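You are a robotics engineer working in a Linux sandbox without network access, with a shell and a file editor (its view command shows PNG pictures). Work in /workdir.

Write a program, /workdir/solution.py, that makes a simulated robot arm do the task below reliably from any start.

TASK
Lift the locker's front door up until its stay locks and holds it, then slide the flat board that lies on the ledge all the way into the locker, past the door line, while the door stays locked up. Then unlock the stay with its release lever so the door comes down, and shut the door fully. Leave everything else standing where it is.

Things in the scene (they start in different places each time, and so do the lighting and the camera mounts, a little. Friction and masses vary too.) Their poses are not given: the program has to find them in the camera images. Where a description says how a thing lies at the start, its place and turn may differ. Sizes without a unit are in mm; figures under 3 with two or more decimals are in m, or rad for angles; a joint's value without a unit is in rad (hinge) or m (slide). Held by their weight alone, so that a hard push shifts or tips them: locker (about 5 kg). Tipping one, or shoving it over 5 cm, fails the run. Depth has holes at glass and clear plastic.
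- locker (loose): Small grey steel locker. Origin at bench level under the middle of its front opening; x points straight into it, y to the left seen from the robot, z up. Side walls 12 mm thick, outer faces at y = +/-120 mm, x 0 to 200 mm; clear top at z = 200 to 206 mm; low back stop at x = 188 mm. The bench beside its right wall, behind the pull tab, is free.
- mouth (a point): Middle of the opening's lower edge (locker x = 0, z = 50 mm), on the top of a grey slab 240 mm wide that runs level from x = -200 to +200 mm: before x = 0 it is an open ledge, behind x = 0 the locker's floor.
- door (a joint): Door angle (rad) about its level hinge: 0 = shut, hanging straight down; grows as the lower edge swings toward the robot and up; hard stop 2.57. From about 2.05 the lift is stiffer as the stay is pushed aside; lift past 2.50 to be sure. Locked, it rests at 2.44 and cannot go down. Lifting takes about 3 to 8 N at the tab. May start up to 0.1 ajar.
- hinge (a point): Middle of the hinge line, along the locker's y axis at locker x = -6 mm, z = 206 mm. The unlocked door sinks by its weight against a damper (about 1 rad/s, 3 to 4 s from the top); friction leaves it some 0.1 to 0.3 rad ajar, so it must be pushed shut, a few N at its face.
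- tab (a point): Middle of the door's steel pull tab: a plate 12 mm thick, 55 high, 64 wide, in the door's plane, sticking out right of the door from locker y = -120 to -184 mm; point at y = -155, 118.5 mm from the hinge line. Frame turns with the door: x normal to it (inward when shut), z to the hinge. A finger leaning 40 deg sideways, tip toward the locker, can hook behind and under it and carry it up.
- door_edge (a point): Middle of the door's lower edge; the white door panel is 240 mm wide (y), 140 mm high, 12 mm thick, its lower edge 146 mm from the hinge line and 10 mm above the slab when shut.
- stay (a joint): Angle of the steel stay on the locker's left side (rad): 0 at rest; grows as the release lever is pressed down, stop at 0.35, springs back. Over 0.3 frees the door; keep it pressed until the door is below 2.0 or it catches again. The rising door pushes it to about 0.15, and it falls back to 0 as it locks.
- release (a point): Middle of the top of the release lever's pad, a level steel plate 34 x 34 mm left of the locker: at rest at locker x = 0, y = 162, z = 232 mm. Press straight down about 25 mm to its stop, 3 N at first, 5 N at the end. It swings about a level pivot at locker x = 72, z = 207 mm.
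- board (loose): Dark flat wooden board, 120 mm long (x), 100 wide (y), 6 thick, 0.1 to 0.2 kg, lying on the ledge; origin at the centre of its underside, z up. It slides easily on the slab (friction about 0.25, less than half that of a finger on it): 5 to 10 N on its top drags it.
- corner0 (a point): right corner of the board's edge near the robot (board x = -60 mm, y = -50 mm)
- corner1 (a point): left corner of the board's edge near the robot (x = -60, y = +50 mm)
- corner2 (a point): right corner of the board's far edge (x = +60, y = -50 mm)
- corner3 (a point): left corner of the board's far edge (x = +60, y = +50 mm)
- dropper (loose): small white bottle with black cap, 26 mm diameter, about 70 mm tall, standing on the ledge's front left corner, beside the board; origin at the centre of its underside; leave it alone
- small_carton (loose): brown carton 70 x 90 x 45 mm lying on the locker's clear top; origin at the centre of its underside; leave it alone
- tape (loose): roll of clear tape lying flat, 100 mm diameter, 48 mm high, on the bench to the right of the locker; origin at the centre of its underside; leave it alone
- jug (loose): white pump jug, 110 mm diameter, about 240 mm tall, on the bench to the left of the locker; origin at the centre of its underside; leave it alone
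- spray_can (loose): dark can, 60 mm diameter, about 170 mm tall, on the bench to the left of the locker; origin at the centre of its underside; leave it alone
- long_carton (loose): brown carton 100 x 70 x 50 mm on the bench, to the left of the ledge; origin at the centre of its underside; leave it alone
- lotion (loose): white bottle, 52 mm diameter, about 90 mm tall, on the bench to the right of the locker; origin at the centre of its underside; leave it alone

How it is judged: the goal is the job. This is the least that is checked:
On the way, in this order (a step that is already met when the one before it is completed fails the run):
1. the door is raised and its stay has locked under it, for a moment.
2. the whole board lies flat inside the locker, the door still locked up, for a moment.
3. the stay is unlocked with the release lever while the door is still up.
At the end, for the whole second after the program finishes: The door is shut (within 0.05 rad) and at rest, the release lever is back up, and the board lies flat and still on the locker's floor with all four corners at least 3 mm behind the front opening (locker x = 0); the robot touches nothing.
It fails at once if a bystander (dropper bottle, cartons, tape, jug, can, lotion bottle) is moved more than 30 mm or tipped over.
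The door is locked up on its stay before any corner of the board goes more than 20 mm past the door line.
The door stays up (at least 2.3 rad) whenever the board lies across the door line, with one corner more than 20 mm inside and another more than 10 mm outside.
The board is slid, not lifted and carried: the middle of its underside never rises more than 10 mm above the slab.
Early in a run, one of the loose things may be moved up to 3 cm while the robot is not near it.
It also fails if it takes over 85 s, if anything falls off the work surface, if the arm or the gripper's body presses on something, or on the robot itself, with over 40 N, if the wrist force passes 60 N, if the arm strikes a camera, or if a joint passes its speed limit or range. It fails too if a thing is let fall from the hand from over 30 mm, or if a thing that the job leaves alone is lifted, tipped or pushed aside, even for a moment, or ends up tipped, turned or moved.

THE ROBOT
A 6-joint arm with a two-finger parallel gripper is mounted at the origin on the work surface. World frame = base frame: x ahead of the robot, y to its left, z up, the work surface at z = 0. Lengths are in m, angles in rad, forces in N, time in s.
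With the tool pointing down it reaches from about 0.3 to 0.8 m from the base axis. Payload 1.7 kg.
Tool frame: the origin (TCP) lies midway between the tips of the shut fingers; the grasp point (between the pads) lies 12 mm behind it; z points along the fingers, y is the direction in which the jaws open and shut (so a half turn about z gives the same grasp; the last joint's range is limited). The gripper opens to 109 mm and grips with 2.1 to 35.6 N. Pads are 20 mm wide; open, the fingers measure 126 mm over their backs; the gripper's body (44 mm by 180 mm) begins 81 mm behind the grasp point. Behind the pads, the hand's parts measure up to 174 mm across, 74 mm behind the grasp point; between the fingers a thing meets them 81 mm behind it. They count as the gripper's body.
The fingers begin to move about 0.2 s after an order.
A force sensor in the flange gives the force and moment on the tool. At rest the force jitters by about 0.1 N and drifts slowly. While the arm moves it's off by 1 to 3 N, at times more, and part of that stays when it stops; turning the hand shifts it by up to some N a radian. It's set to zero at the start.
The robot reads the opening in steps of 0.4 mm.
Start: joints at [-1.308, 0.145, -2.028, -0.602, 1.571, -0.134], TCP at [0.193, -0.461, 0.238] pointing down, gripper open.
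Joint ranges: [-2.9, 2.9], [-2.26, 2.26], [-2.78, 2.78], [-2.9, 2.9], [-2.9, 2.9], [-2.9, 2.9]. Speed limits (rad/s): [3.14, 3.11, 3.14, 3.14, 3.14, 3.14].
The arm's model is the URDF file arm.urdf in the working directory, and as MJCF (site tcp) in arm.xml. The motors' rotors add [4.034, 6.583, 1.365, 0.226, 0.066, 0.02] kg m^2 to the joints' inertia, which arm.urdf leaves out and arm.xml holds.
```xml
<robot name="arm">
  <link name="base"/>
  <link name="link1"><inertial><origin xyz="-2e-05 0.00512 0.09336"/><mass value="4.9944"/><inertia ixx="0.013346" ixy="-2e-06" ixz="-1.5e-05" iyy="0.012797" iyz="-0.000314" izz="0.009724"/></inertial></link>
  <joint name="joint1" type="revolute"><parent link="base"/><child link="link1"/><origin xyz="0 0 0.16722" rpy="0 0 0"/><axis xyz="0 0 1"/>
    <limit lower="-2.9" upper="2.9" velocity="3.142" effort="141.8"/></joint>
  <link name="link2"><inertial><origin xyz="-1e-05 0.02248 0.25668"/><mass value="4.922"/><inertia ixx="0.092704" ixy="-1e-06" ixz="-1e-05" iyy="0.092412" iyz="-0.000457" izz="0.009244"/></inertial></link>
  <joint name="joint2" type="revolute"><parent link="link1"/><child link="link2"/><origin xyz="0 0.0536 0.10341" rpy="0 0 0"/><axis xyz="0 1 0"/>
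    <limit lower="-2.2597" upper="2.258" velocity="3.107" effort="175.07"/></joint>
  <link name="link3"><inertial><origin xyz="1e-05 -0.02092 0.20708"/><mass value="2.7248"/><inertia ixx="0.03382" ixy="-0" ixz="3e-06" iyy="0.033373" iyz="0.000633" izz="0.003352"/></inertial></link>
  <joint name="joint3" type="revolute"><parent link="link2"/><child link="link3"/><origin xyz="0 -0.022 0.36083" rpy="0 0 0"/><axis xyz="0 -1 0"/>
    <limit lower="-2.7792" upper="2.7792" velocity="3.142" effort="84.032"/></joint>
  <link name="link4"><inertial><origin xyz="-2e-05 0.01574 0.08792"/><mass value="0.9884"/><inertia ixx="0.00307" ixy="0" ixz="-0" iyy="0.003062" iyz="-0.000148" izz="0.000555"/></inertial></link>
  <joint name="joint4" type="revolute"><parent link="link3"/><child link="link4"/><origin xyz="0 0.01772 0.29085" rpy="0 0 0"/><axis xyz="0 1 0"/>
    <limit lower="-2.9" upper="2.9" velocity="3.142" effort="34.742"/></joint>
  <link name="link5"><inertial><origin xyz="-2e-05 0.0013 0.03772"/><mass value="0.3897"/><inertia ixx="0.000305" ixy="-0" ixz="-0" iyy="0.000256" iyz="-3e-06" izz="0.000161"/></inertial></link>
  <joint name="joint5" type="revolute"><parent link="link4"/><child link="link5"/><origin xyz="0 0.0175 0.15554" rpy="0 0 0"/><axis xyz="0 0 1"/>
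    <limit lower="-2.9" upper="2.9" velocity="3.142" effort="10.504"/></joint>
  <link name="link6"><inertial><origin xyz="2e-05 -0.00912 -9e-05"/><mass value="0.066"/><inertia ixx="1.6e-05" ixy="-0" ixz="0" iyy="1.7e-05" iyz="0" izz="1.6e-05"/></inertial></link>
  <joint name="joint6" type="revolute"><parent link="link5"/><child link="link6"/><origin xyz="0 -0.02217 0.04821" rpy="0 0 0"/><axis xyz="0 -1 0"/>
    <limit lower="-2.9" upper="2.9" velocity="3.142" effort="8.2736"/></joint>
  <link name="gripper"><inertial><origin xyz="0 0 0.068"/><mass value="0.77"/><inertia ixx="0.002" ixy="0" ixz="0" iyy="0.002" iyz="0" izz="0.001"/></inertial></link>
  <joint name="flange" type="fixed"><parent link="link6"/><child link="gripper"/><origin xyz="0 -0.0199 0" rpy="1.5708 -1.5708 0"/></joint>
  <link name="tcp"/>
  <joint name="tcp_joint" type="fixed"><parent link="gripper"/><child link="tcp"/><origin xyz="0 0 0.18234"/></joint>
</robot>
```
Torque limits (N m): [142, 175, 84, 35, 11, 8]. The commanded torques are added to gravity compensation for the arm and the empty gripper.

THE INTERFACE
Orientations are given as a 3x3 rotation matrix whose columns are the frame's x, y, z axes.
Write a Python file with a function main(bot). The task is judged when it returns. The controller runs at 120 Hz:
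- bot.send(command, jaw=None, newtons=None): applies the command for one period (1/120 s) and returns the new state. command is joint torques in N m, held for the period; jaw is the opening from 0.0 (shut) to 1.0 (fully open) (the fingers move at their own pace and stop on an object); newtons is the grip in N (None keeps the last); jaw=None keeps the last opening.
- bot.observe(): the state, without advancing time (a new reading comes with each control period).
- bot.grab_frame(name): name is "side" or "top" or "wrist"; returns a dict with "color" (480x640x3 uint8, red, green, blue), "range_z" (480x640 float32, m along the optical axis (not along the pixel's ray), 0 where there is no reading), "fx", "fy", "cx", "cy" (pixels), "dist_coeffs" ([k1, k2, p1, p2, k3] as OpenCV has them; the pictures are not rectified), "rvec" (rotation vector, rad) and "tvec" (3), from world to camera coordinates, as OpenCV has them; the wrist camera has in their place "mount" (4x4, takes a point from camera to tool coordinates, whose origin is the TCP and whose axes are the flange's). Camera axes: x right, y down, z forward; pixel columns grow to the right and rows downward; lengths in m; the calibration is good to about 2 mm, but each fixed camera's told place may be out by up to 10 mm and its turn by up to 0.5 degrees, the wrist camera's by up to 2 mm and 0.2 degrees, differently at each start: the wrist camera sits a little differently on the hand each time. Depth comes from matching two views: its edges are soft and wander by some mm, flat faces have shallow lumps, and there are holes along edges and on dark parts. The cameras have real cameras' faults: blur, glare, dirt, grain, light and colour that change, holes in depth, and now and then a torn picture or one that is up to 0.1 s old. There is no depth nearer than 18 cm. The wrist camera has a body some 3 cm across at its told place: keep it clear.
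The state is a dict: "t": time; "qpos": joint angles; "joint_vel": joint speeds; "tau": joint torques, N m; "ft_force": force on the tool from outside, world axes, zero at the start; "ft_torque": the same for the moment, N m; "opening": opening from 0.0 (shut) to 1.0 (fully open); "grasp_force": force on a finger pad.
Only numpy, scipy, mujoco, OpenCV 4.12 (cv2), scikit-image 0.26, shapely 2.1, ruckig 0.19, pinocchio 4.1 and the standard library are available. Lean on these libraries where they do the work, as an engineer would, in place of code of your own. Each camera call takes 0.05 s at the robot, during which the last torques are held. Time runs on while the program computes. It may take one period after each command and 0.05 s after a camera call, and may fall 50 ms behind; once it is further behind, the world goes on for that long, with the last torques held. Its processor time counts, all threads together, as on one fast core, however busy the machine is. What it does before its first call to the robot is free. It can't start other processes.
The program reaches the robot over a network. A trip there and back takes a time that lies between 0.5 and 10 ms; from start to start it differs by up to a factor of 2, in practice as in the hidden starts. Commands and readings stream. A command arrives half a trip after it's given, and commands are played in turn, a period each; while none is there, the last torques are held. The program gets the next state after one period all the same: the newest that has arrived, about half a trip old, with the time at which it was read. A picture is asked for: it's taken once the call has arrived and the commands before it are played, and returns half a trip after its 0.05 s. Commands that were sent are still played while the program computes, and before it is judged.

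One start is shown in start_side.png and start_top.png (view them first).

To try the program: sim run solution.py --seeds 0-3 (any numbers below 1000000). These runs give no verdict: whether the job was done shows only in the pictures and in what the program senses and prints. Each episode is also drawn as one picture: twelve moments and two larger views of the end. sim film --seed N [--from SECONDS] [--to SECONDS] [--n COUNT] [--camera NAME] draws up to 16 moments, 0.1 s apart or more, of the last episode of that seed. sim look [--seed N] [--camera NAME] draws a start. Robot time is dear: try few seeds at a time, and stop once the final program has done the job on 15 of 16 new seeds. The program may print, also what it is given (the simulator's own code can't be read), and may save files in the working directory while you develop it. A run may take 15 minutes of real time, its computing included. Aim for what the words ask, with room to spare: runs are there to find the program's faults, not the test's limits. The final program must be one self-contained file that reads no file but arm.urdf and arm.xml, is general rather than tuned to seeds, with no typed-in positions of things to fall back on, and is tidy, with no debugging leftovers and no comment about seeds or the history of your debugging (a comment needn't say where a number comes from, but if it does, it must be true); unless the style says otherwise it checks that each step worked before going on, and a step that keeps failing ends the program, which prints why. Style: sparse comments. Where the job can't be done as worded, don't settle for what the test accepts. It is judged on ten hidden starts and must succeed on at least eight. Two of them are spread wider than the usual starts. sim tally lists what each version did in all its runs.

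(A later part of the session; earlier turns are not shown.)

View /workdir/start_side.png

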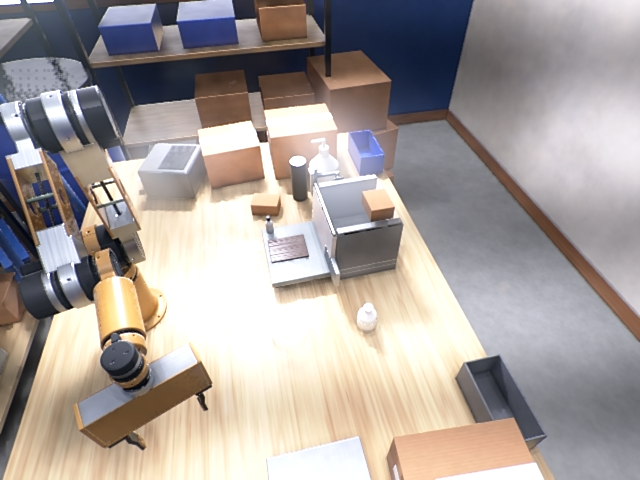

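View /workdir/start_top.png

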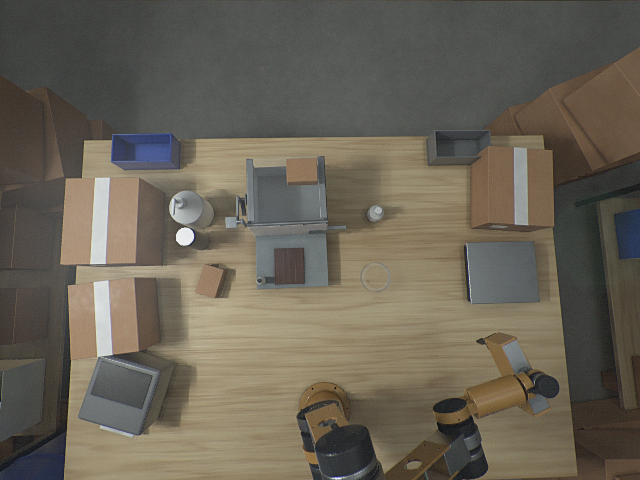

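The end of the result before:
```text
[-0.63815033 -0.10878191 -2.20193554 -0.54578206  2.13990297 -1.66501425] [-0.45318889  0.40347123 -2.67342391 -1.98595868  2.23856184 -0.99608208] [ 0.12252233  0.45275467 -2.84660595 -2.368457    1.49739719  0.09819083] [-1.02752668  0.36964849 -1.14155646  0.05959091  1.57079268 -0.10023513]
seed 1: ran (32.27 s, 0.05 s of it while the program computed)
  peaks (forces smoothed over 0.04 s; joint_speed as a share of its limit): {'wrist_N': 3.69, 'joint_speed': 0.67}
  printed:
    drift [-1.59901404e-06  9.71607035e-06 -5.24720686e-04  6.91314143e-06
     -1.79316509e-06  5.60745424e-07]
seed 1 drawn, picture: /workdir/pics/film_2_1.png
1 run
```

```bash
cd /workdir; cat > dev/v.py <<'E'
import pickle,cv2,numpy as np
np.set_printoptions(precision=3,suppress=True,linewidth=170)
fr,L=pickle.load(open('dev/p1.pkl','rb'))
W=[f for f in fr if f['name']=='wrist'][:3]
rows=[]
for f in W:
    z=f['range_z'];c=cv2.applyColorMap((np.clip((z-.15)/.5,0,1)*255).astype('u1'),cv2.COLORMAP_TURBO);c[z==0]=0
    rows.append(np.hstack([f['color'][...,::-1],c]))
cv2.imwrite('/tmp/z.png',np.vstack(rows))
S=[f['color'][...,::-1] for f in fr if f['name']=='side'][1:7]
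cv2.imwrite('/tmp/z2.png',np.vstack([np.hstack(S[i:i+2]) for i in(0,2,4)]))
v=L[:,13:19];u=L[:,19:25];e=L[:,1:7]-L[:,7:13];a=np.gradient(cv2.blur(v,(1,9)),1/120,axis=0)
ok=L[:,9]>-2.7
for j in range(6):
    k=(abs(v[:,j])>.05)&(abs(a[:,j])<.4)&ok
    print(j,k.sum(),np.linalg.lstsq(np.c_[np.sign(v[k,j]),v[k,j],np.ones(k.sum())],u[k,j],rcond=None)[0],'err',abs(e[ok,j]).max())
for r in L[:900:20]:print(r[0].round(2),(r[1:7]-r[7:13])*1000,r[13:19],r[19:25],r[25:28])
E
python dev/v.py
```

View /tmp/z.png

View /tmp/z2.png

View /workdir/pics/film_2_1.png

```text
0 349 [5.303 4.616 0.041] err 0.002628486728488033
1 247 [8.986 4.156 0.273] err 0.005707577230688196
2 217 [ 4.447  2.095 -0.045] err 0.21076111342840287
3 152 [ 2.42   0.73  -0.075] err 0.045927724281355164
4 331 [ 0.497  0.204 -0.001] err 0.027908654958424428
5 229 [0.599 0.269 0.001] err 0.09470724532942487
0.11 [ 0.     0.001  0.001  0.    -0.001  0.001] [ 0.     0.    -0.     0.     0.001 -0.   ] [-0.036 -0.047  0.008 -0.002 -0.002  0.   ] [ 0.285 -0.156  0.033]
0.28 [ 0.003 -2.44   4.329 -0.089  0.008 -0.001] [ 0.001 -0.108  0.091 -0.    -0.     0.   ] [  0.11  -20.622   8.275  -1.001   0.     -0.   ] [ 0.857  0.939 -1.996]
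0.44 [ 0.002 -1.67   3.678 -0.077  0.041 -0.   ] [-0.    -0.306  0.316  0.    -0.     0.   ] [  0.227 -17.697   7.163  -0.878   0.003  -0.   ] [-0.594 -0.013 -1.455]
0.61 [ 0.001 -0.395  1.042 -0.056  0.098  0.002] [-0.    -0.38   0.387 -0.    -0.    -0.   ] [  0.227 -10.507   4.98   -0.596   0.006   0.   ] [ 0.233  2.2   -0.291]
0.78 [-0.004  0.124 -0.062 -0.026  0.158 -0.002] [-0.001 -0.298  0.302 -0.     0.     0.   ] [ 0.129 -2.706  2.723 -0.285  0.009 -0.   ] [-0.096  2.666 -0.923]
0.94 [-0.005  0.312 -0.47  -0.021  0.192  0.002] [-0.    -0.116  0.118 -0.     0.     0.001] [ 0.027  0.352  1.884 -0.165  0.014 -0.   ] [-1.059  3.449  1.801]
1.11 [-0.     0.27  -0.465 -0.09   0.2    0.001] [-0.    -0.001 -0.     0.     0.    -0.   ] [ 0.165 -8.431  4.428 -0.53   0.018  0.   ] [-0.563  1.943  1.43 ]
1.27 [ 0.001  0.273 -0.468 -0.088  0.202  0.001] [ 0.     0.001  0.    -0.    -0.     0.   ] [ 0.081 -8.064  4.128 -0.503  0.023 -0.   ] [-0.214  1.727  1.546]
1.44 [ 0.002  0.268 -0.466 -0.089  0.202 -0.001] [-0.     0.    -0.    -0.    -0.001 -0.   ] [ 0.168 -7.346  3.873 -0.477  0.028  0.   ] [-0.262  1.765  1.605]
1.61 [ 0.334  0.242 -0.654 -0.061  0.484 -0.762] [ 0.     0.    -0.     0.     0.    -0.001] [ 4.073 -7.103  2.674 -0.368  0.123 -0.041] [-0.307  1.574  1.267]
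1.78 [  2.615  -0.521  -5.925   0.731   8.495 -22.352] [ 0.116 -0.    -0.     0.     0.013 -0.   ] [10.303 -9.353 -5.757  0.438  0.653 -0.402] [-1.828  2.072  1.204]
1.94 [  1.36   -0.905  -7.785   3.366   9.666 -66.139] [ 0.273 -0.025 -0.181  0.     0.263 -0.544] [10.872 -9.076 -6.191  0.974  0.641 -0.855] [1.442 3.642 1.428]
2.11 [  0.593  -0.37   -1.859   8.176   3.391 -48.47 ] [ 0.423 -0.036 -0.264  0.     0.381 -1.102] [11.249 -9.159 -5.629  1.904  0.633 -0.942] [-0.967  3.054  1.424]
2.28 [  0.495  -0.189   0.834  12.551   1.165 -21.782] [ 0.546 -0.044 -0.308  0.073  0.464 -1.328] [10.762 -9.221 -5.599  2.613  0.629 -0.975] [2.699 3.884 3.449]
2.44 [ 0.412 -0.042  0.43   4.54   1.098 -7.679] [ 0.618 -0.05  -0.34   0.096  0.518 -1.412] [ 9.276 -9.062 -5.441  2.37   0.607 -0.984] [-0.547  3.252  1.665]
2.61 [ 0.229  0.048 -0.028  0.075  1.202 -1.909] [ 0.621 -0.05  -0.345  0.063  0.523 -1.396] [ 7.477 -8.771 -5.032  2.327  0.571 -0.963] [-0.16   6.205  3.986]
2.78 [-0.014  0.053  0.025 -0.447  0.991  2.461] [ 0.558 -0.045 -0.312  0.044  0.47  -1.257] [ 5.388 -8.417 -4.499  2.312  0.53  -0.908] [-1.685  6.56   3.8  ]
2.94 [-0.264  0.054  0.193 -0.059  0.533  7.695] [ 0.437 -0.036 -0.244  0.034  0.37  -0.994] [ 3.561 -7.979 -4.03   2.289  0.489 -0.821] [-3.027  6.471  2.764]
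3.11 [-0.496  0.052  0.335  0.145 -0.005 12.727] [ 0.282 -0.022 -0.157  0.023  0.24  -0.646] [ 2.221 -7.973 -3.681  2.261  0.457 -0.72 ] [-1.717  6.015  1.041]
3.28 [-0.609  0.056  0.388  0.146 -0.464 15.625] [ 0.127 -0.01  -0.071  0.011  0.11  -0.289] [ 2.092 -7.929 -3.61   2.263  0.445 -0.629] [-2.34   7.405  1.145]
3.44 [-0.571  0.049  0.345  0.06  -0.678 14.776] [ 0.019 -0.002 -0.011  0.002  0.017 -0.024] [ 3.429 -7.969 -3.934  2.3    0.463 -0.579] [-3.35   6.885  2.518]
3.61 [-0.485  0.028  0.297  0.027 -0.645 13.707] [-0.    -0.    -0.     0.     0.001  0.   ] [ 4.733 -8.162 -4.225  2.334  0.482 -0.516] [-3.234  7.161  2.139]
3.78 [-0.485  0.03   0.294  0.028 -0.647 13.71 ] [-0.    -0.     0.    -0.    -0.001 -0.   ] [ 4.129 -8.14  -4.095  2.329  0.468 -0.439] [-3.035  6.868  2.264]
3.94 [-0.483  0.029  0.295  0.027 -0.649 13.71 ] [-0.  0.  0. -0.  0.  0.] [ 3.504 -8.192 -3.948  2.322  0.45  -0.362] [-2.971  7.069  1.954]
4.16 [  0.619   3.748  -0.893 -12.253   0.179  19.434] [ 0.021  0.04  -0.061  0.    -0.     0.   ] [ 7.222 19.319 -6.248 -1.21   0.571 -0.151] [-3.002  6.805  3.133]
4.32 [  0.969   4.892  -3.229 -41.472  -2.116  58.398] [ 0.105  0.303 -0.26  -0.831  0.062 -0.   ] [ 7.763 20.201 -7.109 -4.258  0.527  0.48 ] [-3.943  6.846  2.113]
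4.49 [  0.504   1.788  -2.262 -21.933  -1.677  92.475] [ 0.179  0.501 -0.458 -1.5    0.086  0.733] [ 7.674 18.146 -7.172 -3.999  0.533  0.888] [-3.352  7.621  2.809]
4.66 [ 0.222  0.586 -0.969 -6.407 -0.723 49.895] [ 0.224  0.619 -0.575 -1.786  0.115  1.066] [ 7.069 14.638 -6.324 -3.938  0.538  0.888] [-2.099  5.758  1.548]
4.82 [ 0.082  0.36  -0.071 -0.657 -0.557  9.841] [ 0.229  0.631 -0.585 -1.787  0.12   0.96 ] [ 5.83   9.399 -5.009 -3.621  0.529  0.827] [-2.739  7.058  1.538]
4.99 [-0.052  0.104  0.645  2.545 -0.599 -7.859] [ 0.189  0.524 -0.485 -1.481  0.099  0.712] [ 4.678  4.449 -3.631 -2.958  0.5    0.752] [-3.723  5.506  2.929]
5.16 [ -0.205  -0.3     1.183   5.314  -0.388 -12.569] [ 0.119  0.33  -0.305 -0.933  0.06   0.424] [ 3.716  1.104 -2.585 -2.223  0.473  0.672] [-3.55   5.327  2.612]
5.32 [ -0.299  -0.578   1.342   6.751  -0.016 -13.18 ] [ 0.043  0.119 -0.108 -0.333  0.021  0.147] [ 3.625  1.528 -2.463 -1.841  0.463  0.603] [-4.041  6.157  2.788]
5.49 [ -0.265  -0.555   1.12    5.904   0.238 -11.668] [ 0.    -0.     0.    -0.001  0.     0.   ] [ 4.885  7.83  -3.579 -2.105  0.486  0.566] [-3.035  5.489  2.115]
5.66 [ -0.264  -0.541   1.11    5.891   0.236 -11.659] [ 0.    -0.    -0.    -0.    -0.001  0.   ] [ 4.749  7.751 -3.268 -1.748  0.481  0.504] [-3.732  5.637  2.824]
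5.82 [ -0.263  -0.542   1.109   5.892   0.235 -11.658] [-0.     0.     0.     0.    -0.    -0.001] [ 4.479  6.698 -2.832 -1.321  0.471  0.44 ] [-3.21   5.078  2.847]
6.04 [ -0.126  -0.531   1.068   5.799   0.058 -11.4  ] [ 0.    -0.     0.     0.001  0.001 -0.   ] [ 6.269  6.169 -2.654 -0.967  0.425  0.394] [-3.296  5.457  2.543]
6.21 [ 0.533  0.043 -0.954  1.326 -8.603  1.409] [ 0.084 -0.    -0.005 -0.    -0.    -0.   ] [ 8.759  8.518 -4.792 -1.427 -0.107  0.552] [-3.961  5.859  2.793]
6.38 [  0.671   0.854  -1.614 -11.877 -27.909  27.691] [ 0.214  0.021 -0.069 -0.106 -0.271  0.37 ] [ 9.876  9.044 -4.519 -2.866 -0.726  0.754] [-4.157  6.155  1.914]
6.54 [  0.656   0.321  -0.621  -8.082 -15.005  22.442] [ 0.349  0.033 -0.11  -0.278 -0.544  0.699] [10.396  8.888 -4.497 -2.69  -0.645  0.818] [-2.699  6.787  2.14 ]
6.71 [ 0.553  0.061 -0.179 -1.779 -2.972 13.16 ] [ 0.462  0.04  -0.14  -0.33  -0.628  0.891] [ 9.768  8.923 -4.48  -2.643 -0.639  0.857] [-4.04   4.012  3.906]
6.88 [ 0.443  0.044 -0.079  0.283  0.281  7.145] [ 0.527  0.045 -0.159 -0.353 -0.677  0.994] [ 8.966  8.734 -4.339 -2.648 -0.642  0.873] [-0.786  5.84   2.265]
7.04 [ 0.243  0.031 -0.034  0.521  0.596  3.088] [ 0.537  0.047 -0.162 -0.355 -0.685  1.007] [ 7.286  8.367 -4.11  -2.61  -0.624  0.864] [-0.611  6.461  1.358]
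7.21 [ -0.112   0.011 -15.784  -0.578   1.098  -1.058] [ 0.489  0.041 -0.    -0.306 -0.625  0.92 ] [   5.707    8.49  -562.792   -2.484   -0.58     0.826] [-2.235  5.444  1.334]
7.38 [ -0.618   0.03  -37.853  -2.645   1.783  -5.458] [ 0.389  0.033  0.    -0.249 -0.497  0.735] [   4.027    8.43  -778.364   -2.4     -0.532    0.765] [-1.954  5.188  2.372]
7.54 [ -0.954   0.048 -54.04   -3.084   2.259  -9.085] [ 0.257  0.023 -0.    -0.169 -0.328  0.487] [    2.89      8.079 -1033.862    -2.306    -0.488     0.693] [-2.342  5.558  2.146]
```

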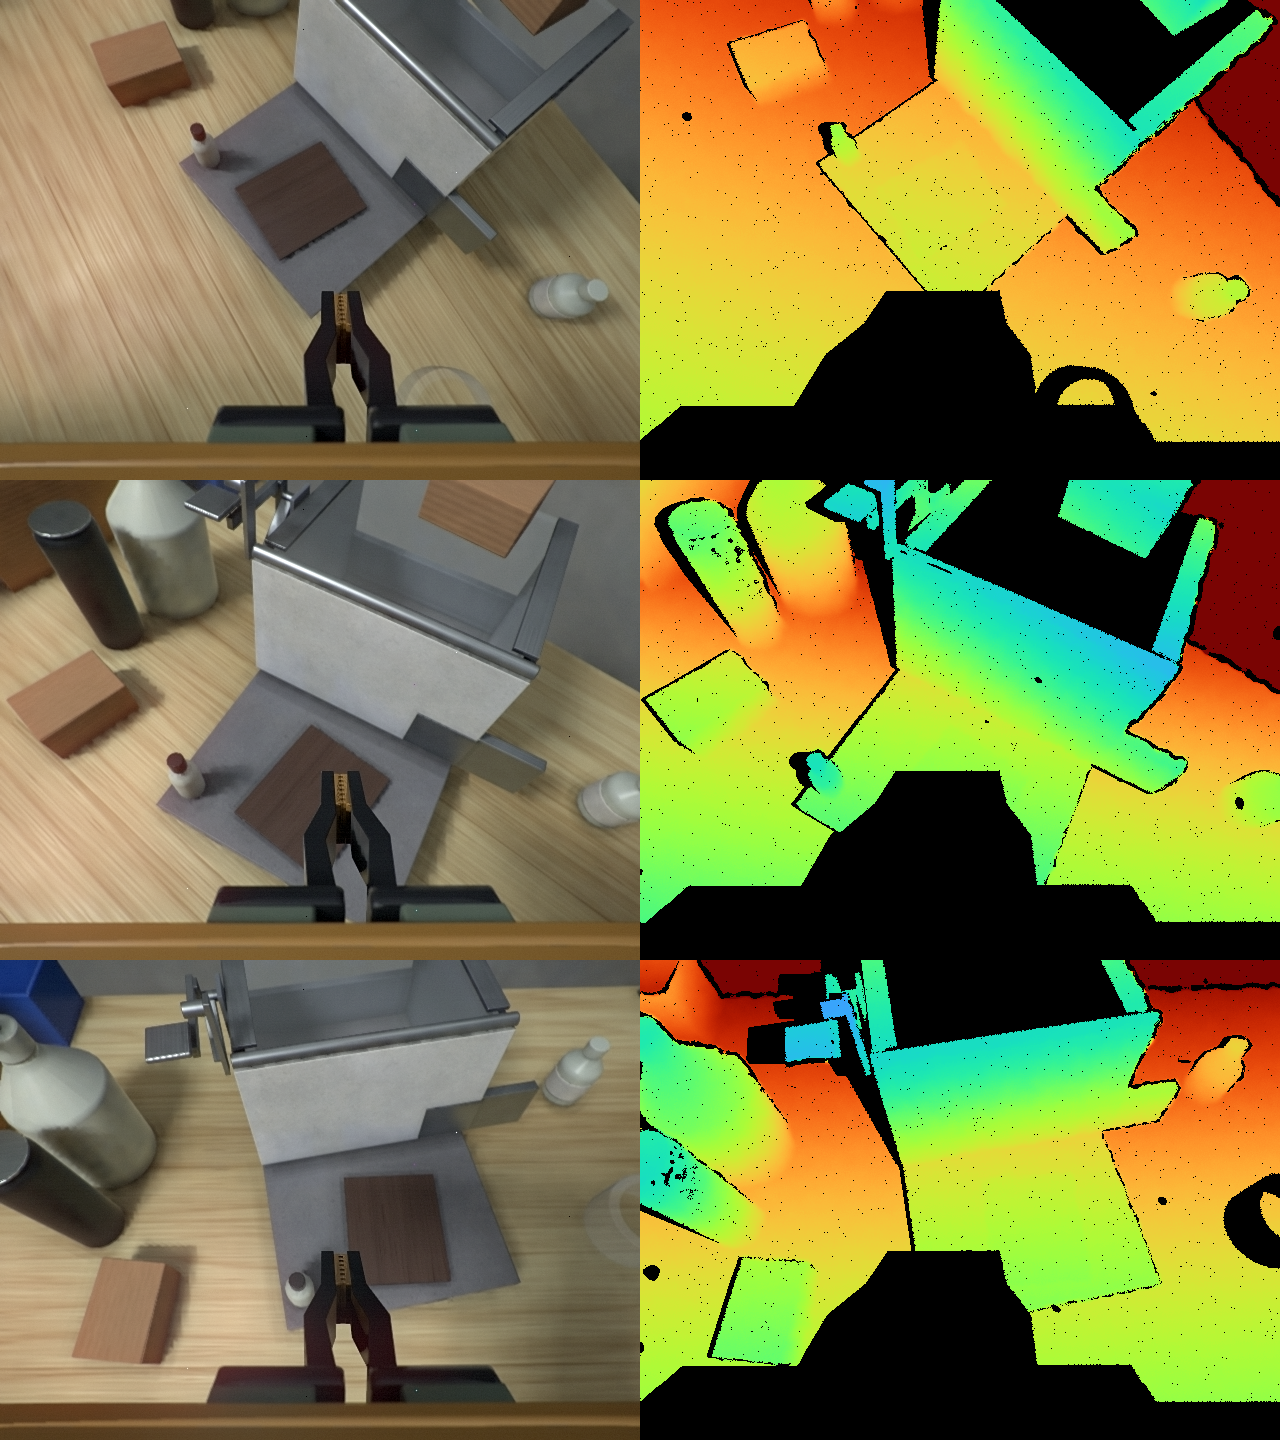

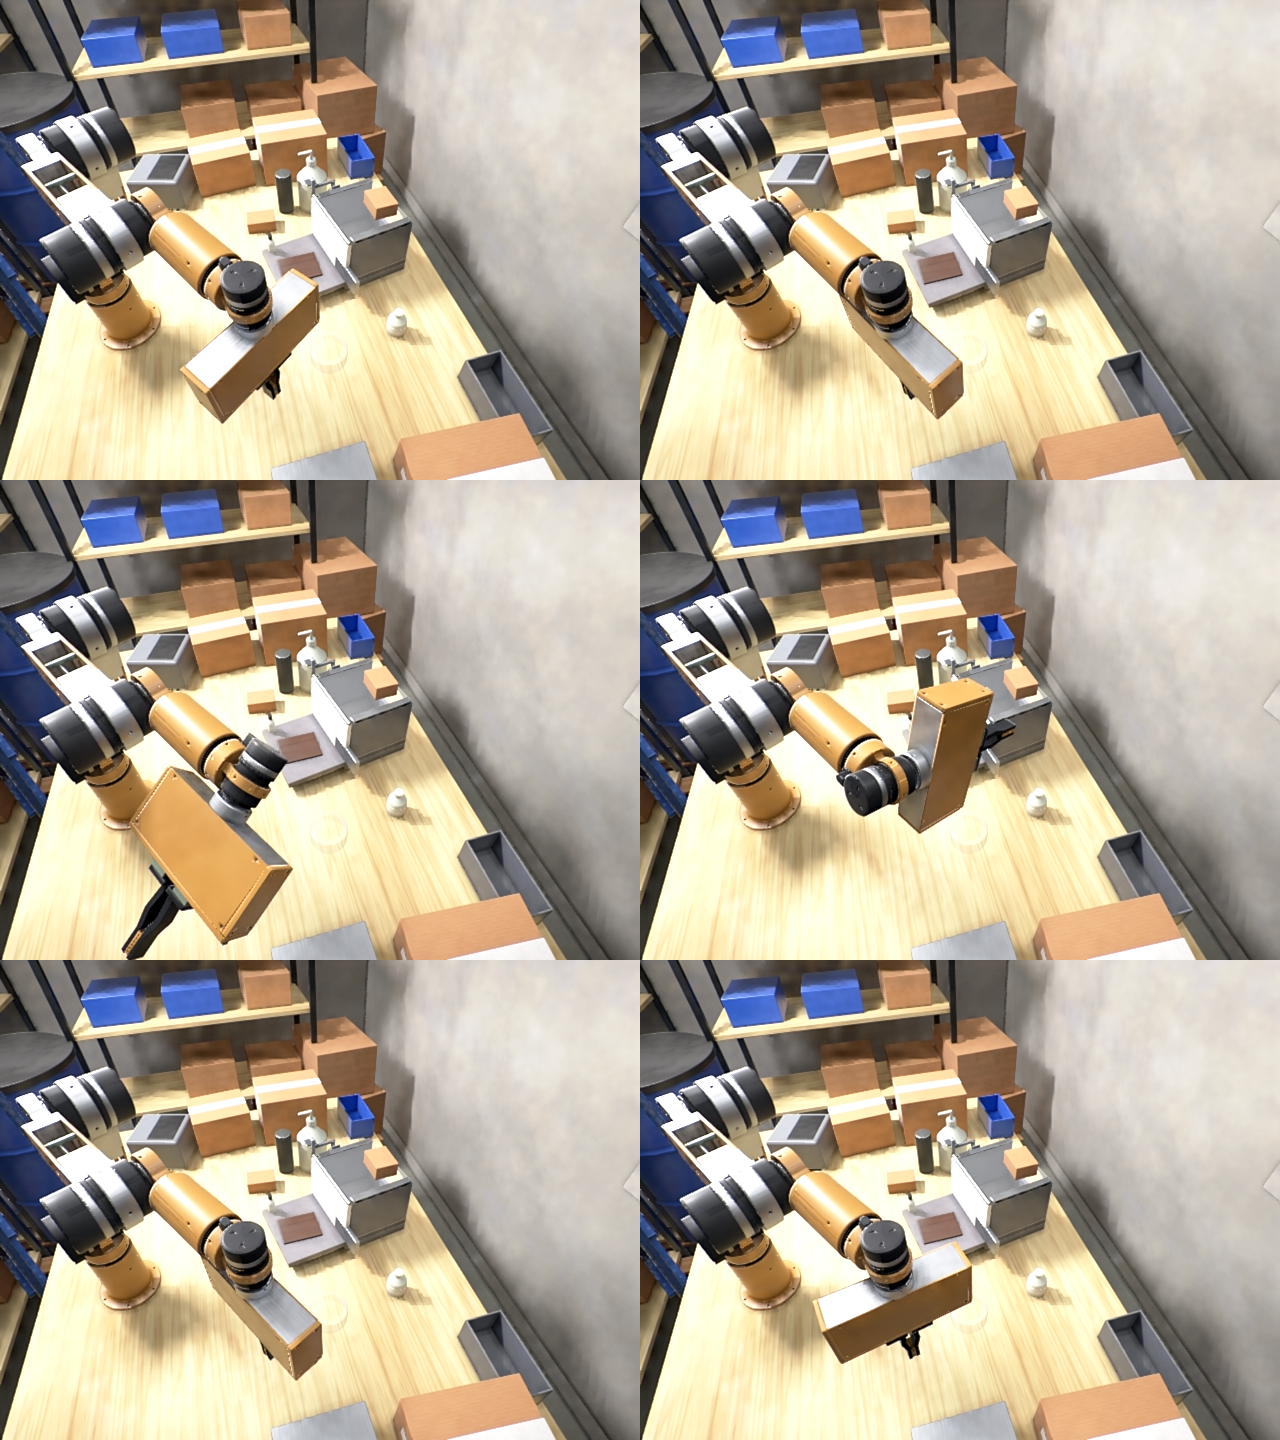

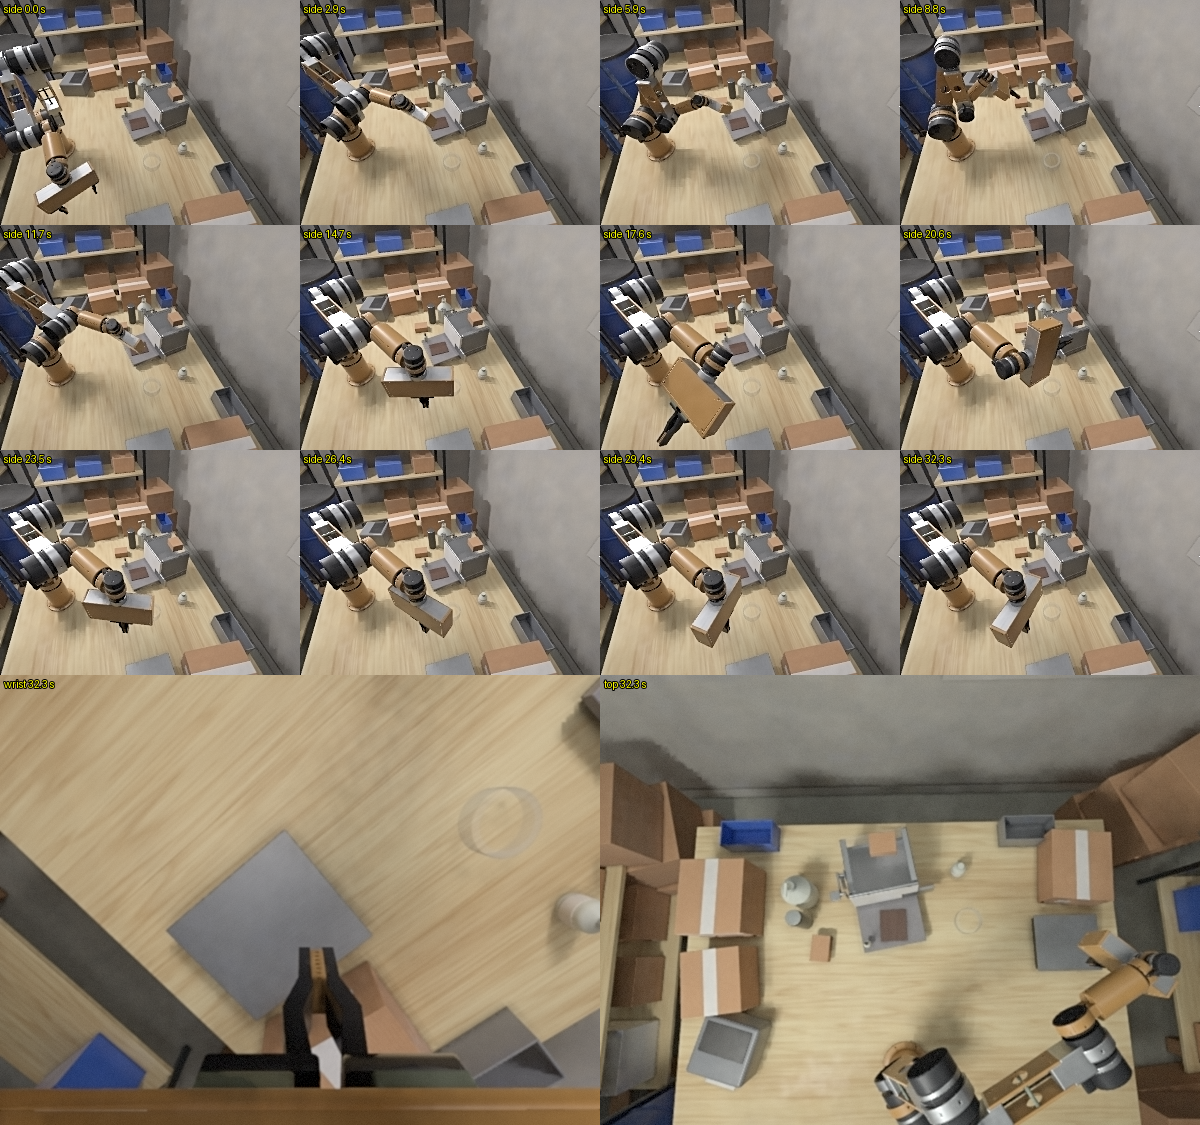

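```bash
cd /workdir; cat > dev/u.py <<'E'
import pickle,cv2,numpy as np,mujoco
np.set_printoptions(precision=3,suppress=True,linewidth=170)
m=mujoco.MjModel.from_xml_path('/workdir/arm.xml');d=mujoco.MjData(m)
def fk(q):
    d.qpos[:]=q;mujoco.mj_kinematics(m,d);return d.site_xpos[0].copy(),d.site_xmat[0].reshape(3,3).copy()
def cloud(f):
    z=f['range_z'];K=np.array([[f['fx'],0,f['cx']],[0,f['fy'],f['cy']],[0,0,1]])
    uv=np.stack(np.meshgrid(np.arange(640.),np.arange(480.)),-1).reshape(-1,1,2)
    r=cv2.undistortPoints(uv,K,f['dist_coeffs']).reshape(480,640,2);C=np.dstack([r*z[...,None],z])
    if 'mount' in f:
        p,R=fk(f['q']);M=f['mount'];P=(C@M[:3,:3].T+M[:3,3])@R.T+p
    else: P=(C-f['tvec'])@cv2.Rodrigues(f['rvec'])[0]
    return P[z>0],f['color'][z>0]
def plot(P,C,ax,c,half,n=600):
    im=np.full((n,n,3),255,'u1');s=n/2/half
    for k in np.arange(-.5,.51,.02):
        col=(120,120,255) if abs(k*10-round(k*10))<1e-6 else (225,225,225)
        if abs(k)<1e-6: col=(0,160,0)
        x=int((k-c[0])*s+n/2);y=int(n/2-(k-c[1])*s);cv2.line(im,(x,0),(x,n),col);cv2.line(im,(0,y),(n,y),col)
    u=((P[:,ax[0]]-c[0])*s+n/2).astype(int);v=(n/2-(P[:,ax[1]]-c[1])*s).astype(int);k=(u>=0)&(u<n)&(v>=0)&(v<n)
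    im[v[k],u[k]]=C[k][:,::-1]*.7;return im
E
cat > dev/v.py <<'E'
from u import *
fr,L=pickle.load(open('dev/p1.pkl','rb'))
F=[f for f in fr if f['name']!='wrist']
rows=[]
for b,c,h,sel in((4,(0,.08),.2,F),(7,(0,.13),.15,F[2:])):
    PP=[];CC=[]
    for f in sel:
        if f['name']=='top' and b==7: continue
        P,C=cloud(f);fk(f['q']);Q=(P-d.xpos[b])@d.xmat[b].reshape(3,3);k=(abs(Q-[0,0,c[1]])<h).all(1)&(P[:,2]>.2);PP.append(Q[k]);CC.append(C[k])
    P=np.vstack(PP);C=np.vstack(CC)
    k=P[:,2]<.06 if b==4 else P[:,2]>0
    rows.append(np.hstack([plot(P,C,(0,2),c,h),plot(P,C,(1,2),c,h),plot(P[k],C[k],(0,1),(0,0),h)]))
cv2.imwrite('/tmp/z.png',np.vstack(rows))
PP,CC=zip(*[cloud(f) for f in fr if f['name']=='wrist'][:3]);P=np.vstack(PP);C=np.vstack(CC)
k=(abs(P[:,2]-.05)<.004)&(P[:,1]<.26)&(P[:,1]>-.1)&(P[:,0]<.65)
from scipy import ndimage
g=np.zeros((1000,1000),'u1');g[(P[k,0]*1000).astype(int),(P[k,1]*1000+500).astype(int)]=1
g=cv2.morphologyEx(cv2.morphologyEx(g,cv2.MORPH_CLOSE,np.ones((5,5))),cv2.MORPH_OPEN,np.ones((7,7)));l,n=ndimage.label(g);g=l==np.argmax(np.bincount(l.ravel())[1:])+1
r=cv2.minAreaRect(np.argwhere(g).astype('f4'));print(r)
a=np.radians(r[2]);R=np.array([[np.cos(a),-np.sin(a),0],[np.sin(a),np.cos(a),0],[0,0,1]])
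Q=(P-[r[0][0]/1000,r[0][1]/1000-.5,0])@R-[r[1][0]/-2000+.2,0,0]
k=(abs(Q[:,1])<.2)&(Q[:,2]>.01)&(abs(Q[:,0])<.22);k2=k&(Q[:,1]>.118)
o=np.argsort(Q[:,2])
cv2.imwrite('/tmp/z2.png',np.vstack([np.hstack([plot(Q[o],C[o],(0,1),(0,0),.3,800),plot(Q[k],C[k],(0,2),(0,.15),.25,800)]),np.hstack([plot(Q[k],C[k],(1,2),(0,.15),.25,800),plot(Q[k2],C[k2],(0,2),(0,.2),.125,800)])]))
print(np.median(Q[abs(Q[:,2])<.01,2]))
E
python dev/v.py
```

View /tmp/z.png

View /tmp/z2.png

```text
((522.315673828125, 546.0955200195312), (186.31373596191406, 243.27125549316406), 10.491477012634277)
-0.00047798176816049587
```

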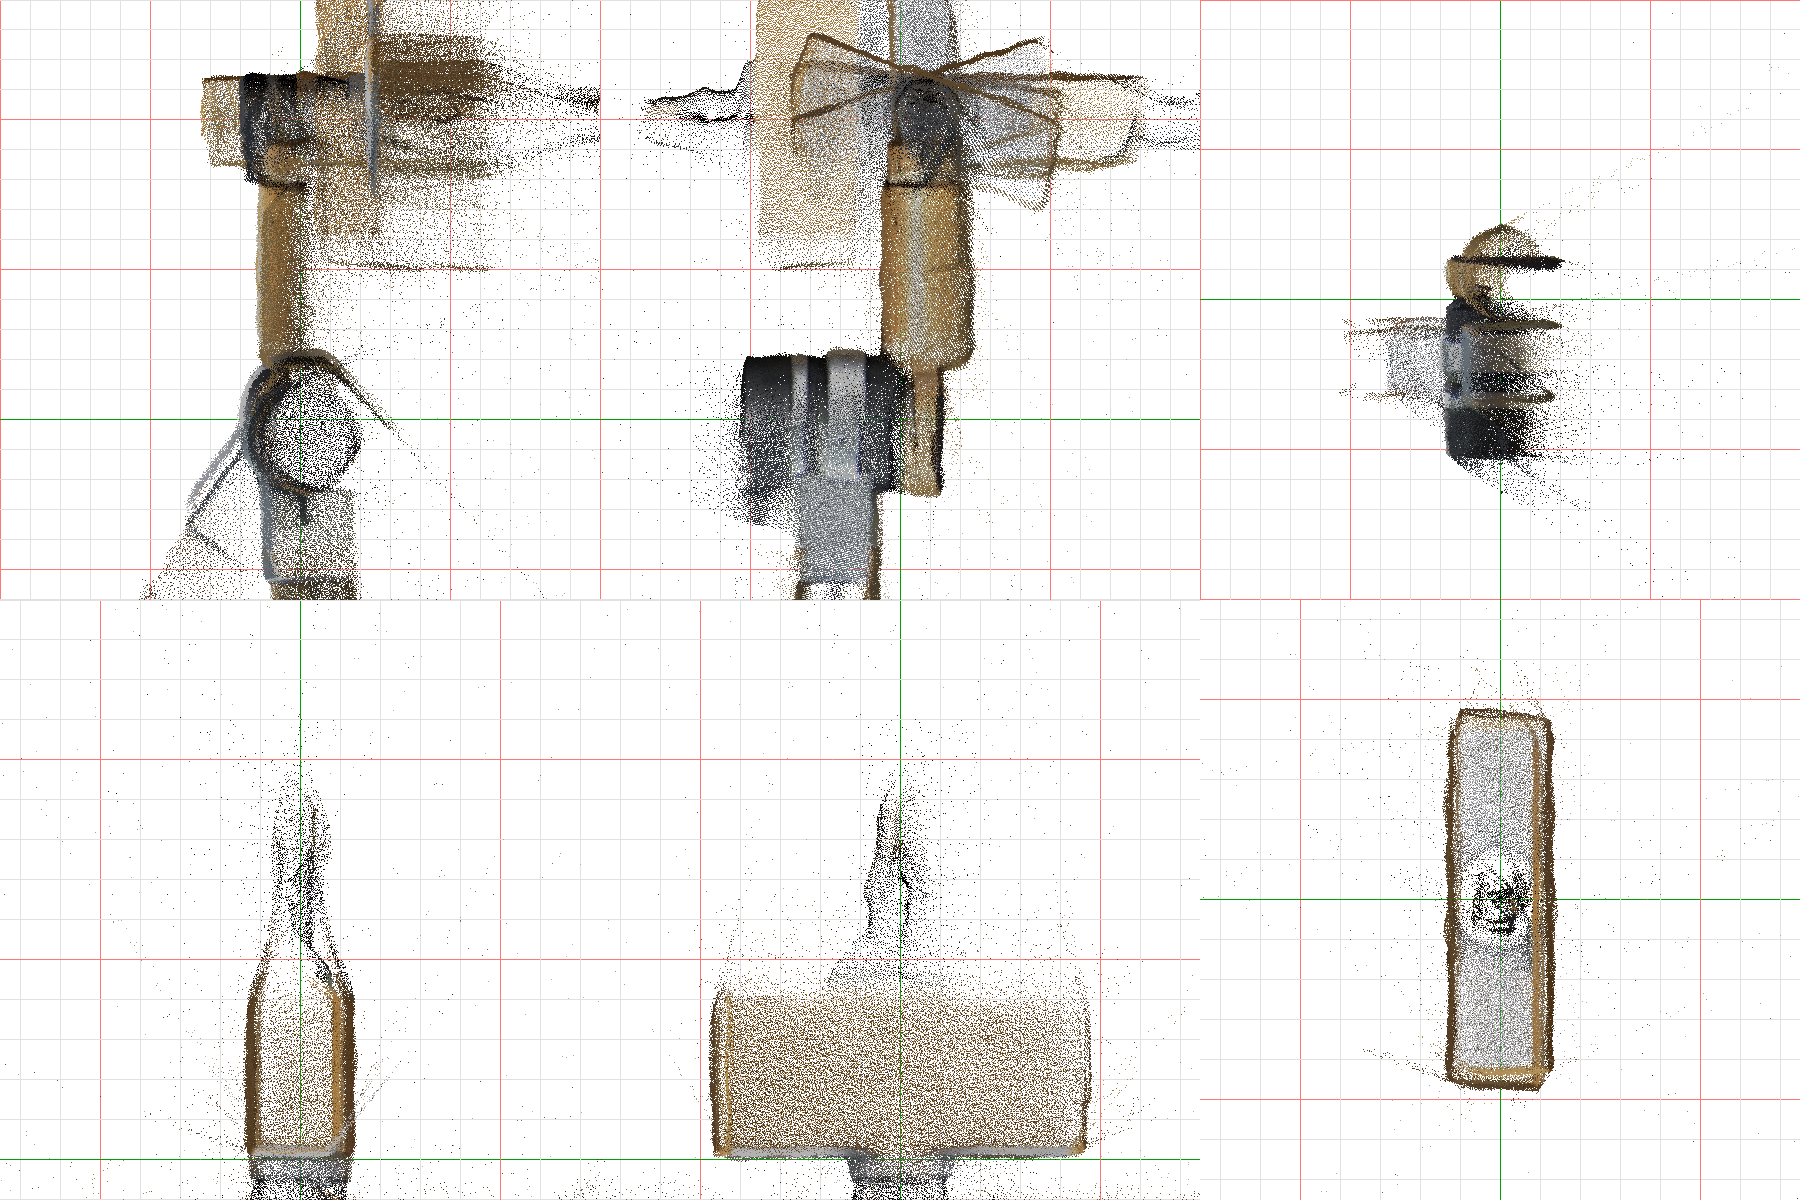

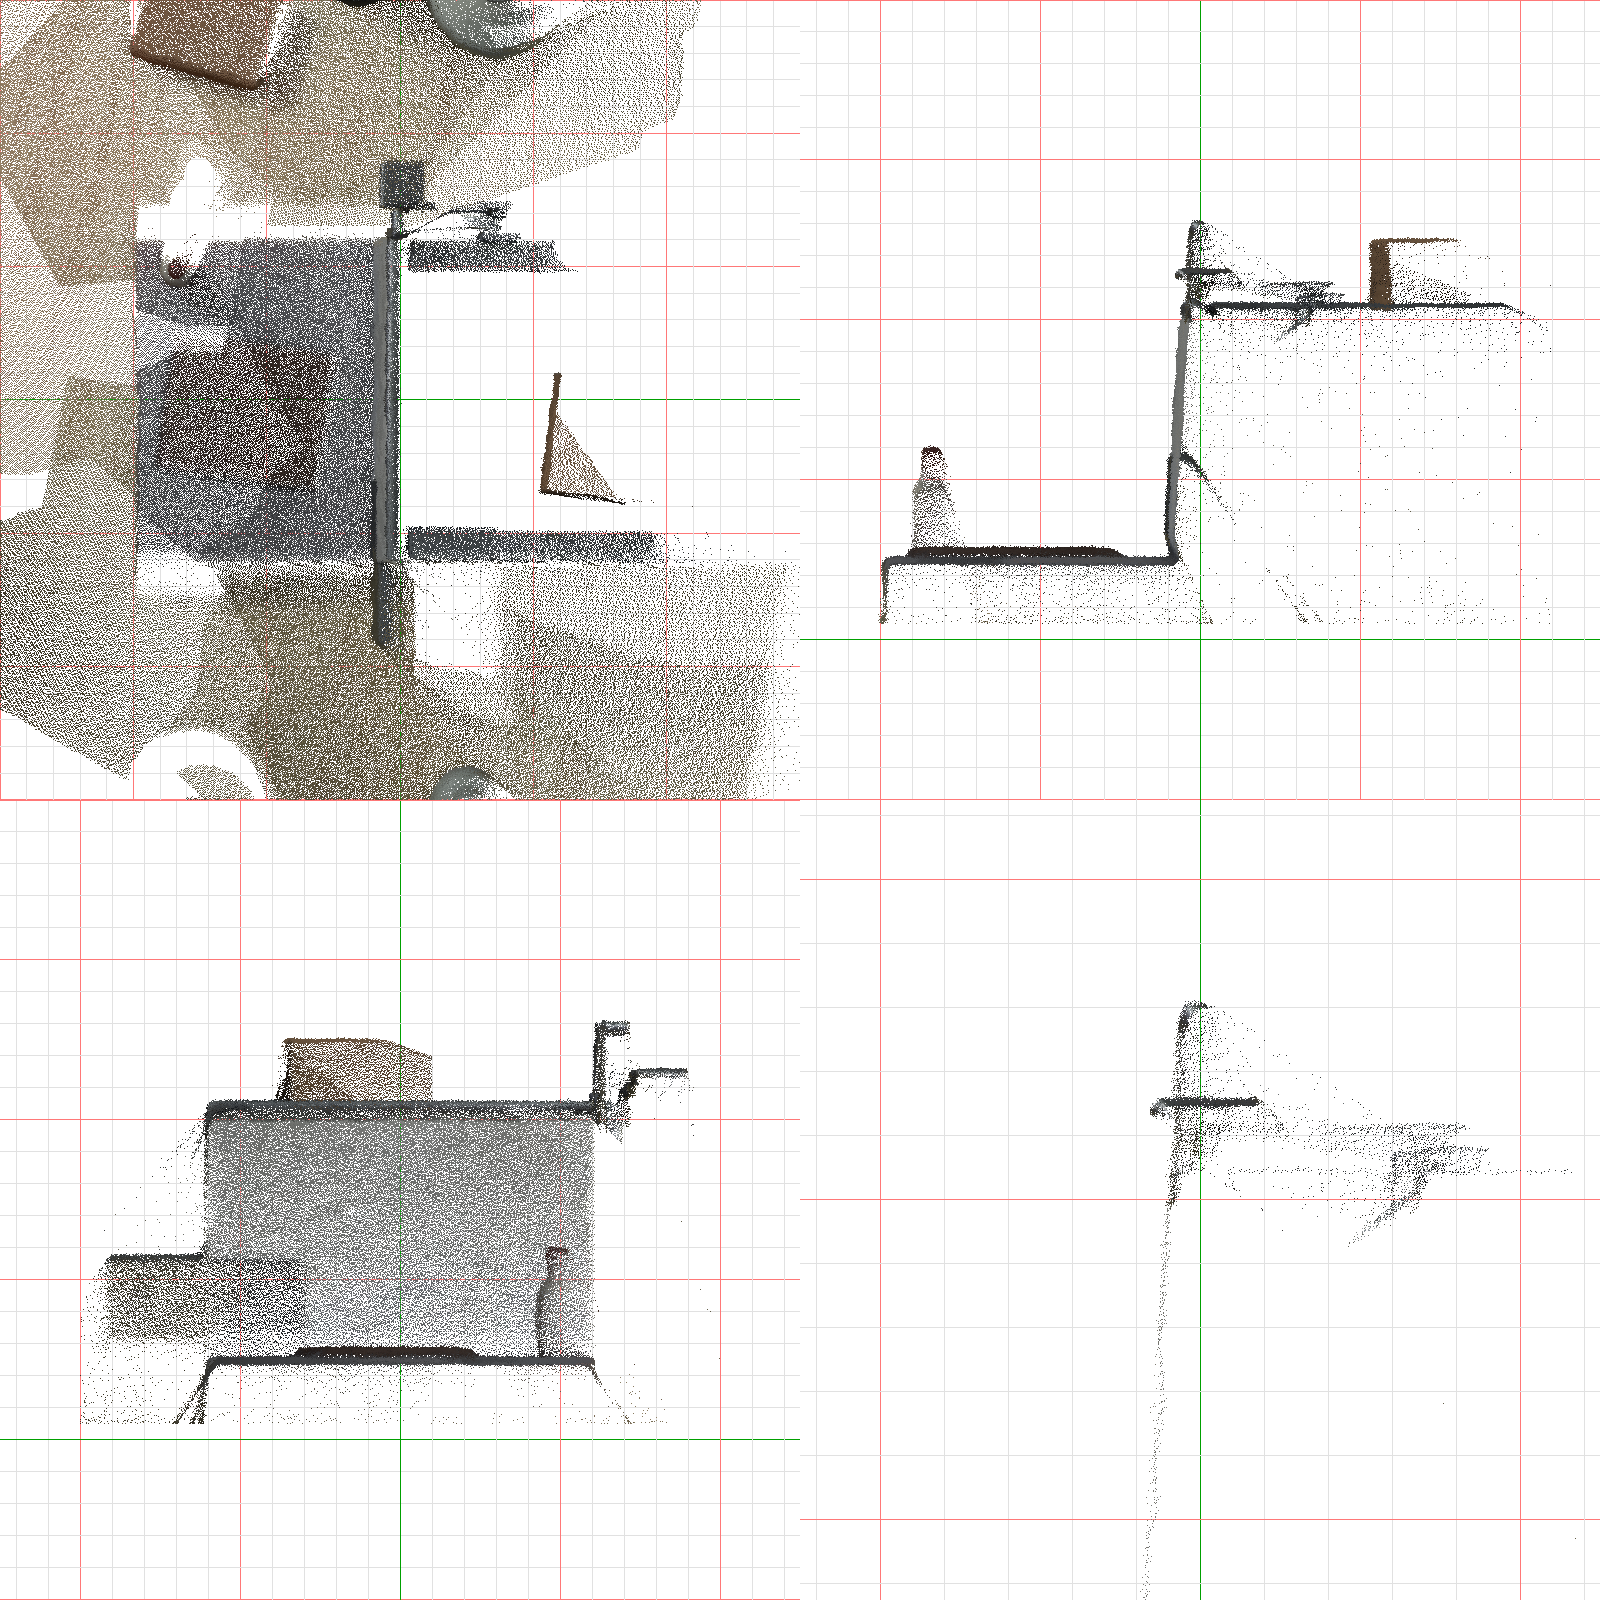

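```bash
cd /workdir; cat > dev/clear.py <<'E'
import numpy as np,mujoco
from scipy.spatial.transform import Rotation as Rot
from scipy.optimize import minimize
np.set_printoptions(precision=3,suppress=True,linewidth=170)
x=open('/workdir/arm.xml').read()
def add(x,name,g):
    i=x.index('<inertial',x.index(f'<body name="{name}"'));return x[:i]+g+x[i:]
x=add(x,'link3','<geom name="l3" type="box" size=".032 .03 .145" pos="0 -.024 .145"/><geom name="j4" type="cylinder" size=".047" fromto="0 -.09 .29085 0 .046 .29085"/><geom name="j3" type="cylinder" size=".06" fromto="0 -.09 0 0 .06 0"/>')
x=add(x,'link4','<geom name="l4" type="cylinder" size=".031" fromto="0 .0175 .03 0 .0175 .18"/>')
x=add(x,'link5','<geom name="l5" type="cylinder" size=".029" fromto="0 -.042 .04821 0 .04 .04821"/>')
x=add(x,'gripper','<geom name="body" type="box" size=".022 .09 .045" pos="0 0 .045"/><geom name="cam" type="sphere" size=".02" pos=".0815 -.01 .019"/>')
L='''<body name="L" mocap="true"><geom name="slab" type="box" size=".2 .12 .025" pos="0 0 .025"/>
<geom name="wl" type="box" size=".1 .006 .103" pos=".1 .114 .103"/><geom name="wr" type="box" size=".1 .006 .103" pos=".1 -.114 .103"/>
<geom name="top" type="box" size=".1 .12 .003" pos=".1 0 .203"/><geom name="drop" type="cylinder" size=".015 .036" pos="-.172 .095 .086"/>
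<geom name="bench" type="box" size="2 2 .1" pos="0 0 -.1"/>
<body pos="-.006 0 .206" euler="0 2.44 0"><geom name="door" type="box" size=".006 .12 .076" pos="0 0 -.07"/><geom name="tab" type="box" size=".006 .032 .0275" pos="0 -.152 -.1185"/></body></body>'''
x=x.replace('</worldbody>',L+'</worldbody>')
m=mujoco.MjModel.from_xml_string(x);d=mujoco.MjData(m)
A=[m.geom(n).id for n in 'l3 j4 j3 l4 l5 body cam'.split()];B=[m.geom(n).id for n in 'slab wl wr top drop bench door tab'.split()]
def fk(q):
    d.qpos[:]=q;mujoco.mj_kinematics(m,d);mujoco.mj_comPos(m,d);return d.site_xpos[0].copy(),d.site_xmat[0].reshape(3,3).copy()
def clear(q):
    fk(q);D=np.array([[mujoco.mj_geomDistance(m,d,a,b,.1,None) for b in B] for a in A]);return D
def setL(x,y,yaw):
    d.mocap_pos[0]=x,y,0;d.mocap_quat[0]=np.cos(yaw/2),0,0,np.sin(yaw/2);return np.array([x,y,0]),Rot.from_rotvec([0,0,yaw]).as_matrix()
tips=np.array([[a*.01,b*.008,0] for a in(-1,1) for b in(-1,1)])
def low(q):
    p,R=fk(q);T=p+tips@R.T;return T[np.argmin(T[:,2])]
if __name__=='__main__':
  for pose in((.615,.06,.18),(.66,.12,-.25),(.6,.1,0),(.55,.1,.16),(.72,.05,0)):
    o,R=setL(*pose)
    for q6,xc in((2.82,.04),(-2.82,.04),(.6,.04),(-.6,.04)):
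        tgt=o+R@[xc,0,.056]
        r=minimize(lambda v:-v[6],[.1,.9,-2.,-2.1,1.57,q6,0],method='SLSQP',bounds=[(-2,2),(-2.2,2.2),(-2.7,0),(-2.82,2.82),(.3,2.8),(-2.82,2.82),(-1,1)],
          constraints=[dict(type='eq',fun=lambda v:low(v[:6])-tgt),dict(type='ineq',fun=lambda v:clear(v[:6]).ravel()-v[6])],options=dict(eps=1e-4,maxiter=80))
        q=r.x[:6];D=clear(q);z=R.T@fk(q)[1][:,2]
        print(pose,q,'clr %.1f'%(D.min()*1e3),'tilt %.0f az %.0f'%(np.degrees(np.arccos(-z[2])),np.degrees(np.arctan2(z[1],z[0]))),[(m.geom(A[i]).name,m.geom(B[j]).name) for i,j in np.argwhere(D<D.min()+.001)])
E
python dev/clear.py
```

```text
(0.615, 0.06, 0.18) [-0.088  1.153 -1.865 -2.04   1.812  2.801] clr -2.8 tilt 36 az 8 [('l5', 'door')]
(0.615, 0.06, 0.18) [-0.017  0.909 -1.758 -1.314  1.643 -2.82 ] clr -52.6 tilt 13 az 7 [('l4', 'door'), ('body', 'top')]
(0.615, 0.06, 0.18) [-0.151  1.233 -1.838 -2.151  2.053  0.108] clr -3.6 tilt 45 az 22 [('body', 'door'), ('cam', 'door')]
(0.615, 0.06, 0.18) [-0.332  0.96  -1.662 -0.581  2.787 -0.494] clr -36.0 tilt 72 az 70 [('body', 'slab')]
(0.66, 0.12, -0.25) [ 0.066  1.329 -1.607 -2.174  1.538  2.82 ] clr -10.2 tilt 46 az 15 [('j4', 'slab'), ('body', 'door')]
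(0.66, 0.12, -0.25) [ 0.152  1.23  -1.63  -1.928  1.236 -2.814] clr 17.5 tilt 41 az -7 [('j4', 'slab'), ('l5', 'door'), ('body', 'wl'), ('body', 'wr')]
(0.66, 0.12, -0.25) [ 0.074  1.266 -1.637 -2.06   1.545  0.458] clr 4.5 tilt 42 az 16 [('body', 'wr'), ('body', 'door'), ('cam', 'door')]
(0.66, 0.12, -0.25) [ 0.095  1.262 -1.641 -2.045  1.423  0.164] clr -0.0 tilt 42 az 7 [('l3', 'bench'), ('cam', 'door')]
(0.6, 0.1, 0) [-0.031  1.129 -1.905 -2.035  1.789  2.816] clr -22.8 tilt 35 az 21 [('body', 'door')]
(0.6, 0.1, 0) [ 0.113  1.275 -1.829 -2.289  1.412 -2.82 ] clr 6.0 tilt 44 az -7 [('j4', 'slab'), ('body', 'wl')]
(0.6, 0.1, 0) [ 0.066  1.066 -1.891 -1.893  1.538  0.495] clr -35.9 tilt 29 az -0 [('l5', 'door'), ('body', 'top'), ('body', 'door')]
(0.6, 0.1, 0) [ 0.027  1.066 -1.906 -1.907  1.609 -0.069] clr -34.9 tilt 29 az 6 [('l5', 'door')]
(0.55, 0.1, 0.16) [ 0.042  0.967 -2.065 -1.866  1.618  2.82 ] clr -33.9 tilt 23 az -0 [('body', 'door')]
(0.55, 0.1, 0.16) [ 0.195  1.148 -2.033 -2.173  1.168 -2.586] clr -20.4 tilt 39 az -37 [('body', 'door')]
(0.55, 0.1, 0.16) [ 0.065  1.076 -2.071 -2.112  1.588  0.432] clr -36.9 tilt 31 az -3 [('body', 'top'), ('body', 'door')]
(0.55, 0.1, 0.16) [ 0.042  1.049 -2.075 -2.058  1.628 -0.541] clr -35.9 tilt 29 az 0 [('l5', 'door'), ('body', 'top'), ('body', 'door')]
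(0.72, 0.05, 0) [-0.015  1.088 -0.963 -0.365  1.599  1.811] clr -48.8 tilt 7 az 165 [('l4', 'door')]
(0.72, 0.05, 0) [-0.068  1.371 -1.388 -1.991  1.745 -2.82 ] clr 5.0 tilt 47 az 10 [('body', 'door')]
(0.72, 0.05, 0) [-0.002  1.112 -0.859 -0.209  1.527 -0.223] clr -41.1 tilt 11 az -167 [('body', 'top')]
(0.72, 0.05, 0) [-0.067  1.231 -1.457 -1.712  1.769 -0.282] clr -9.7 tilt 36 az 16 [('body', 'door')]
```

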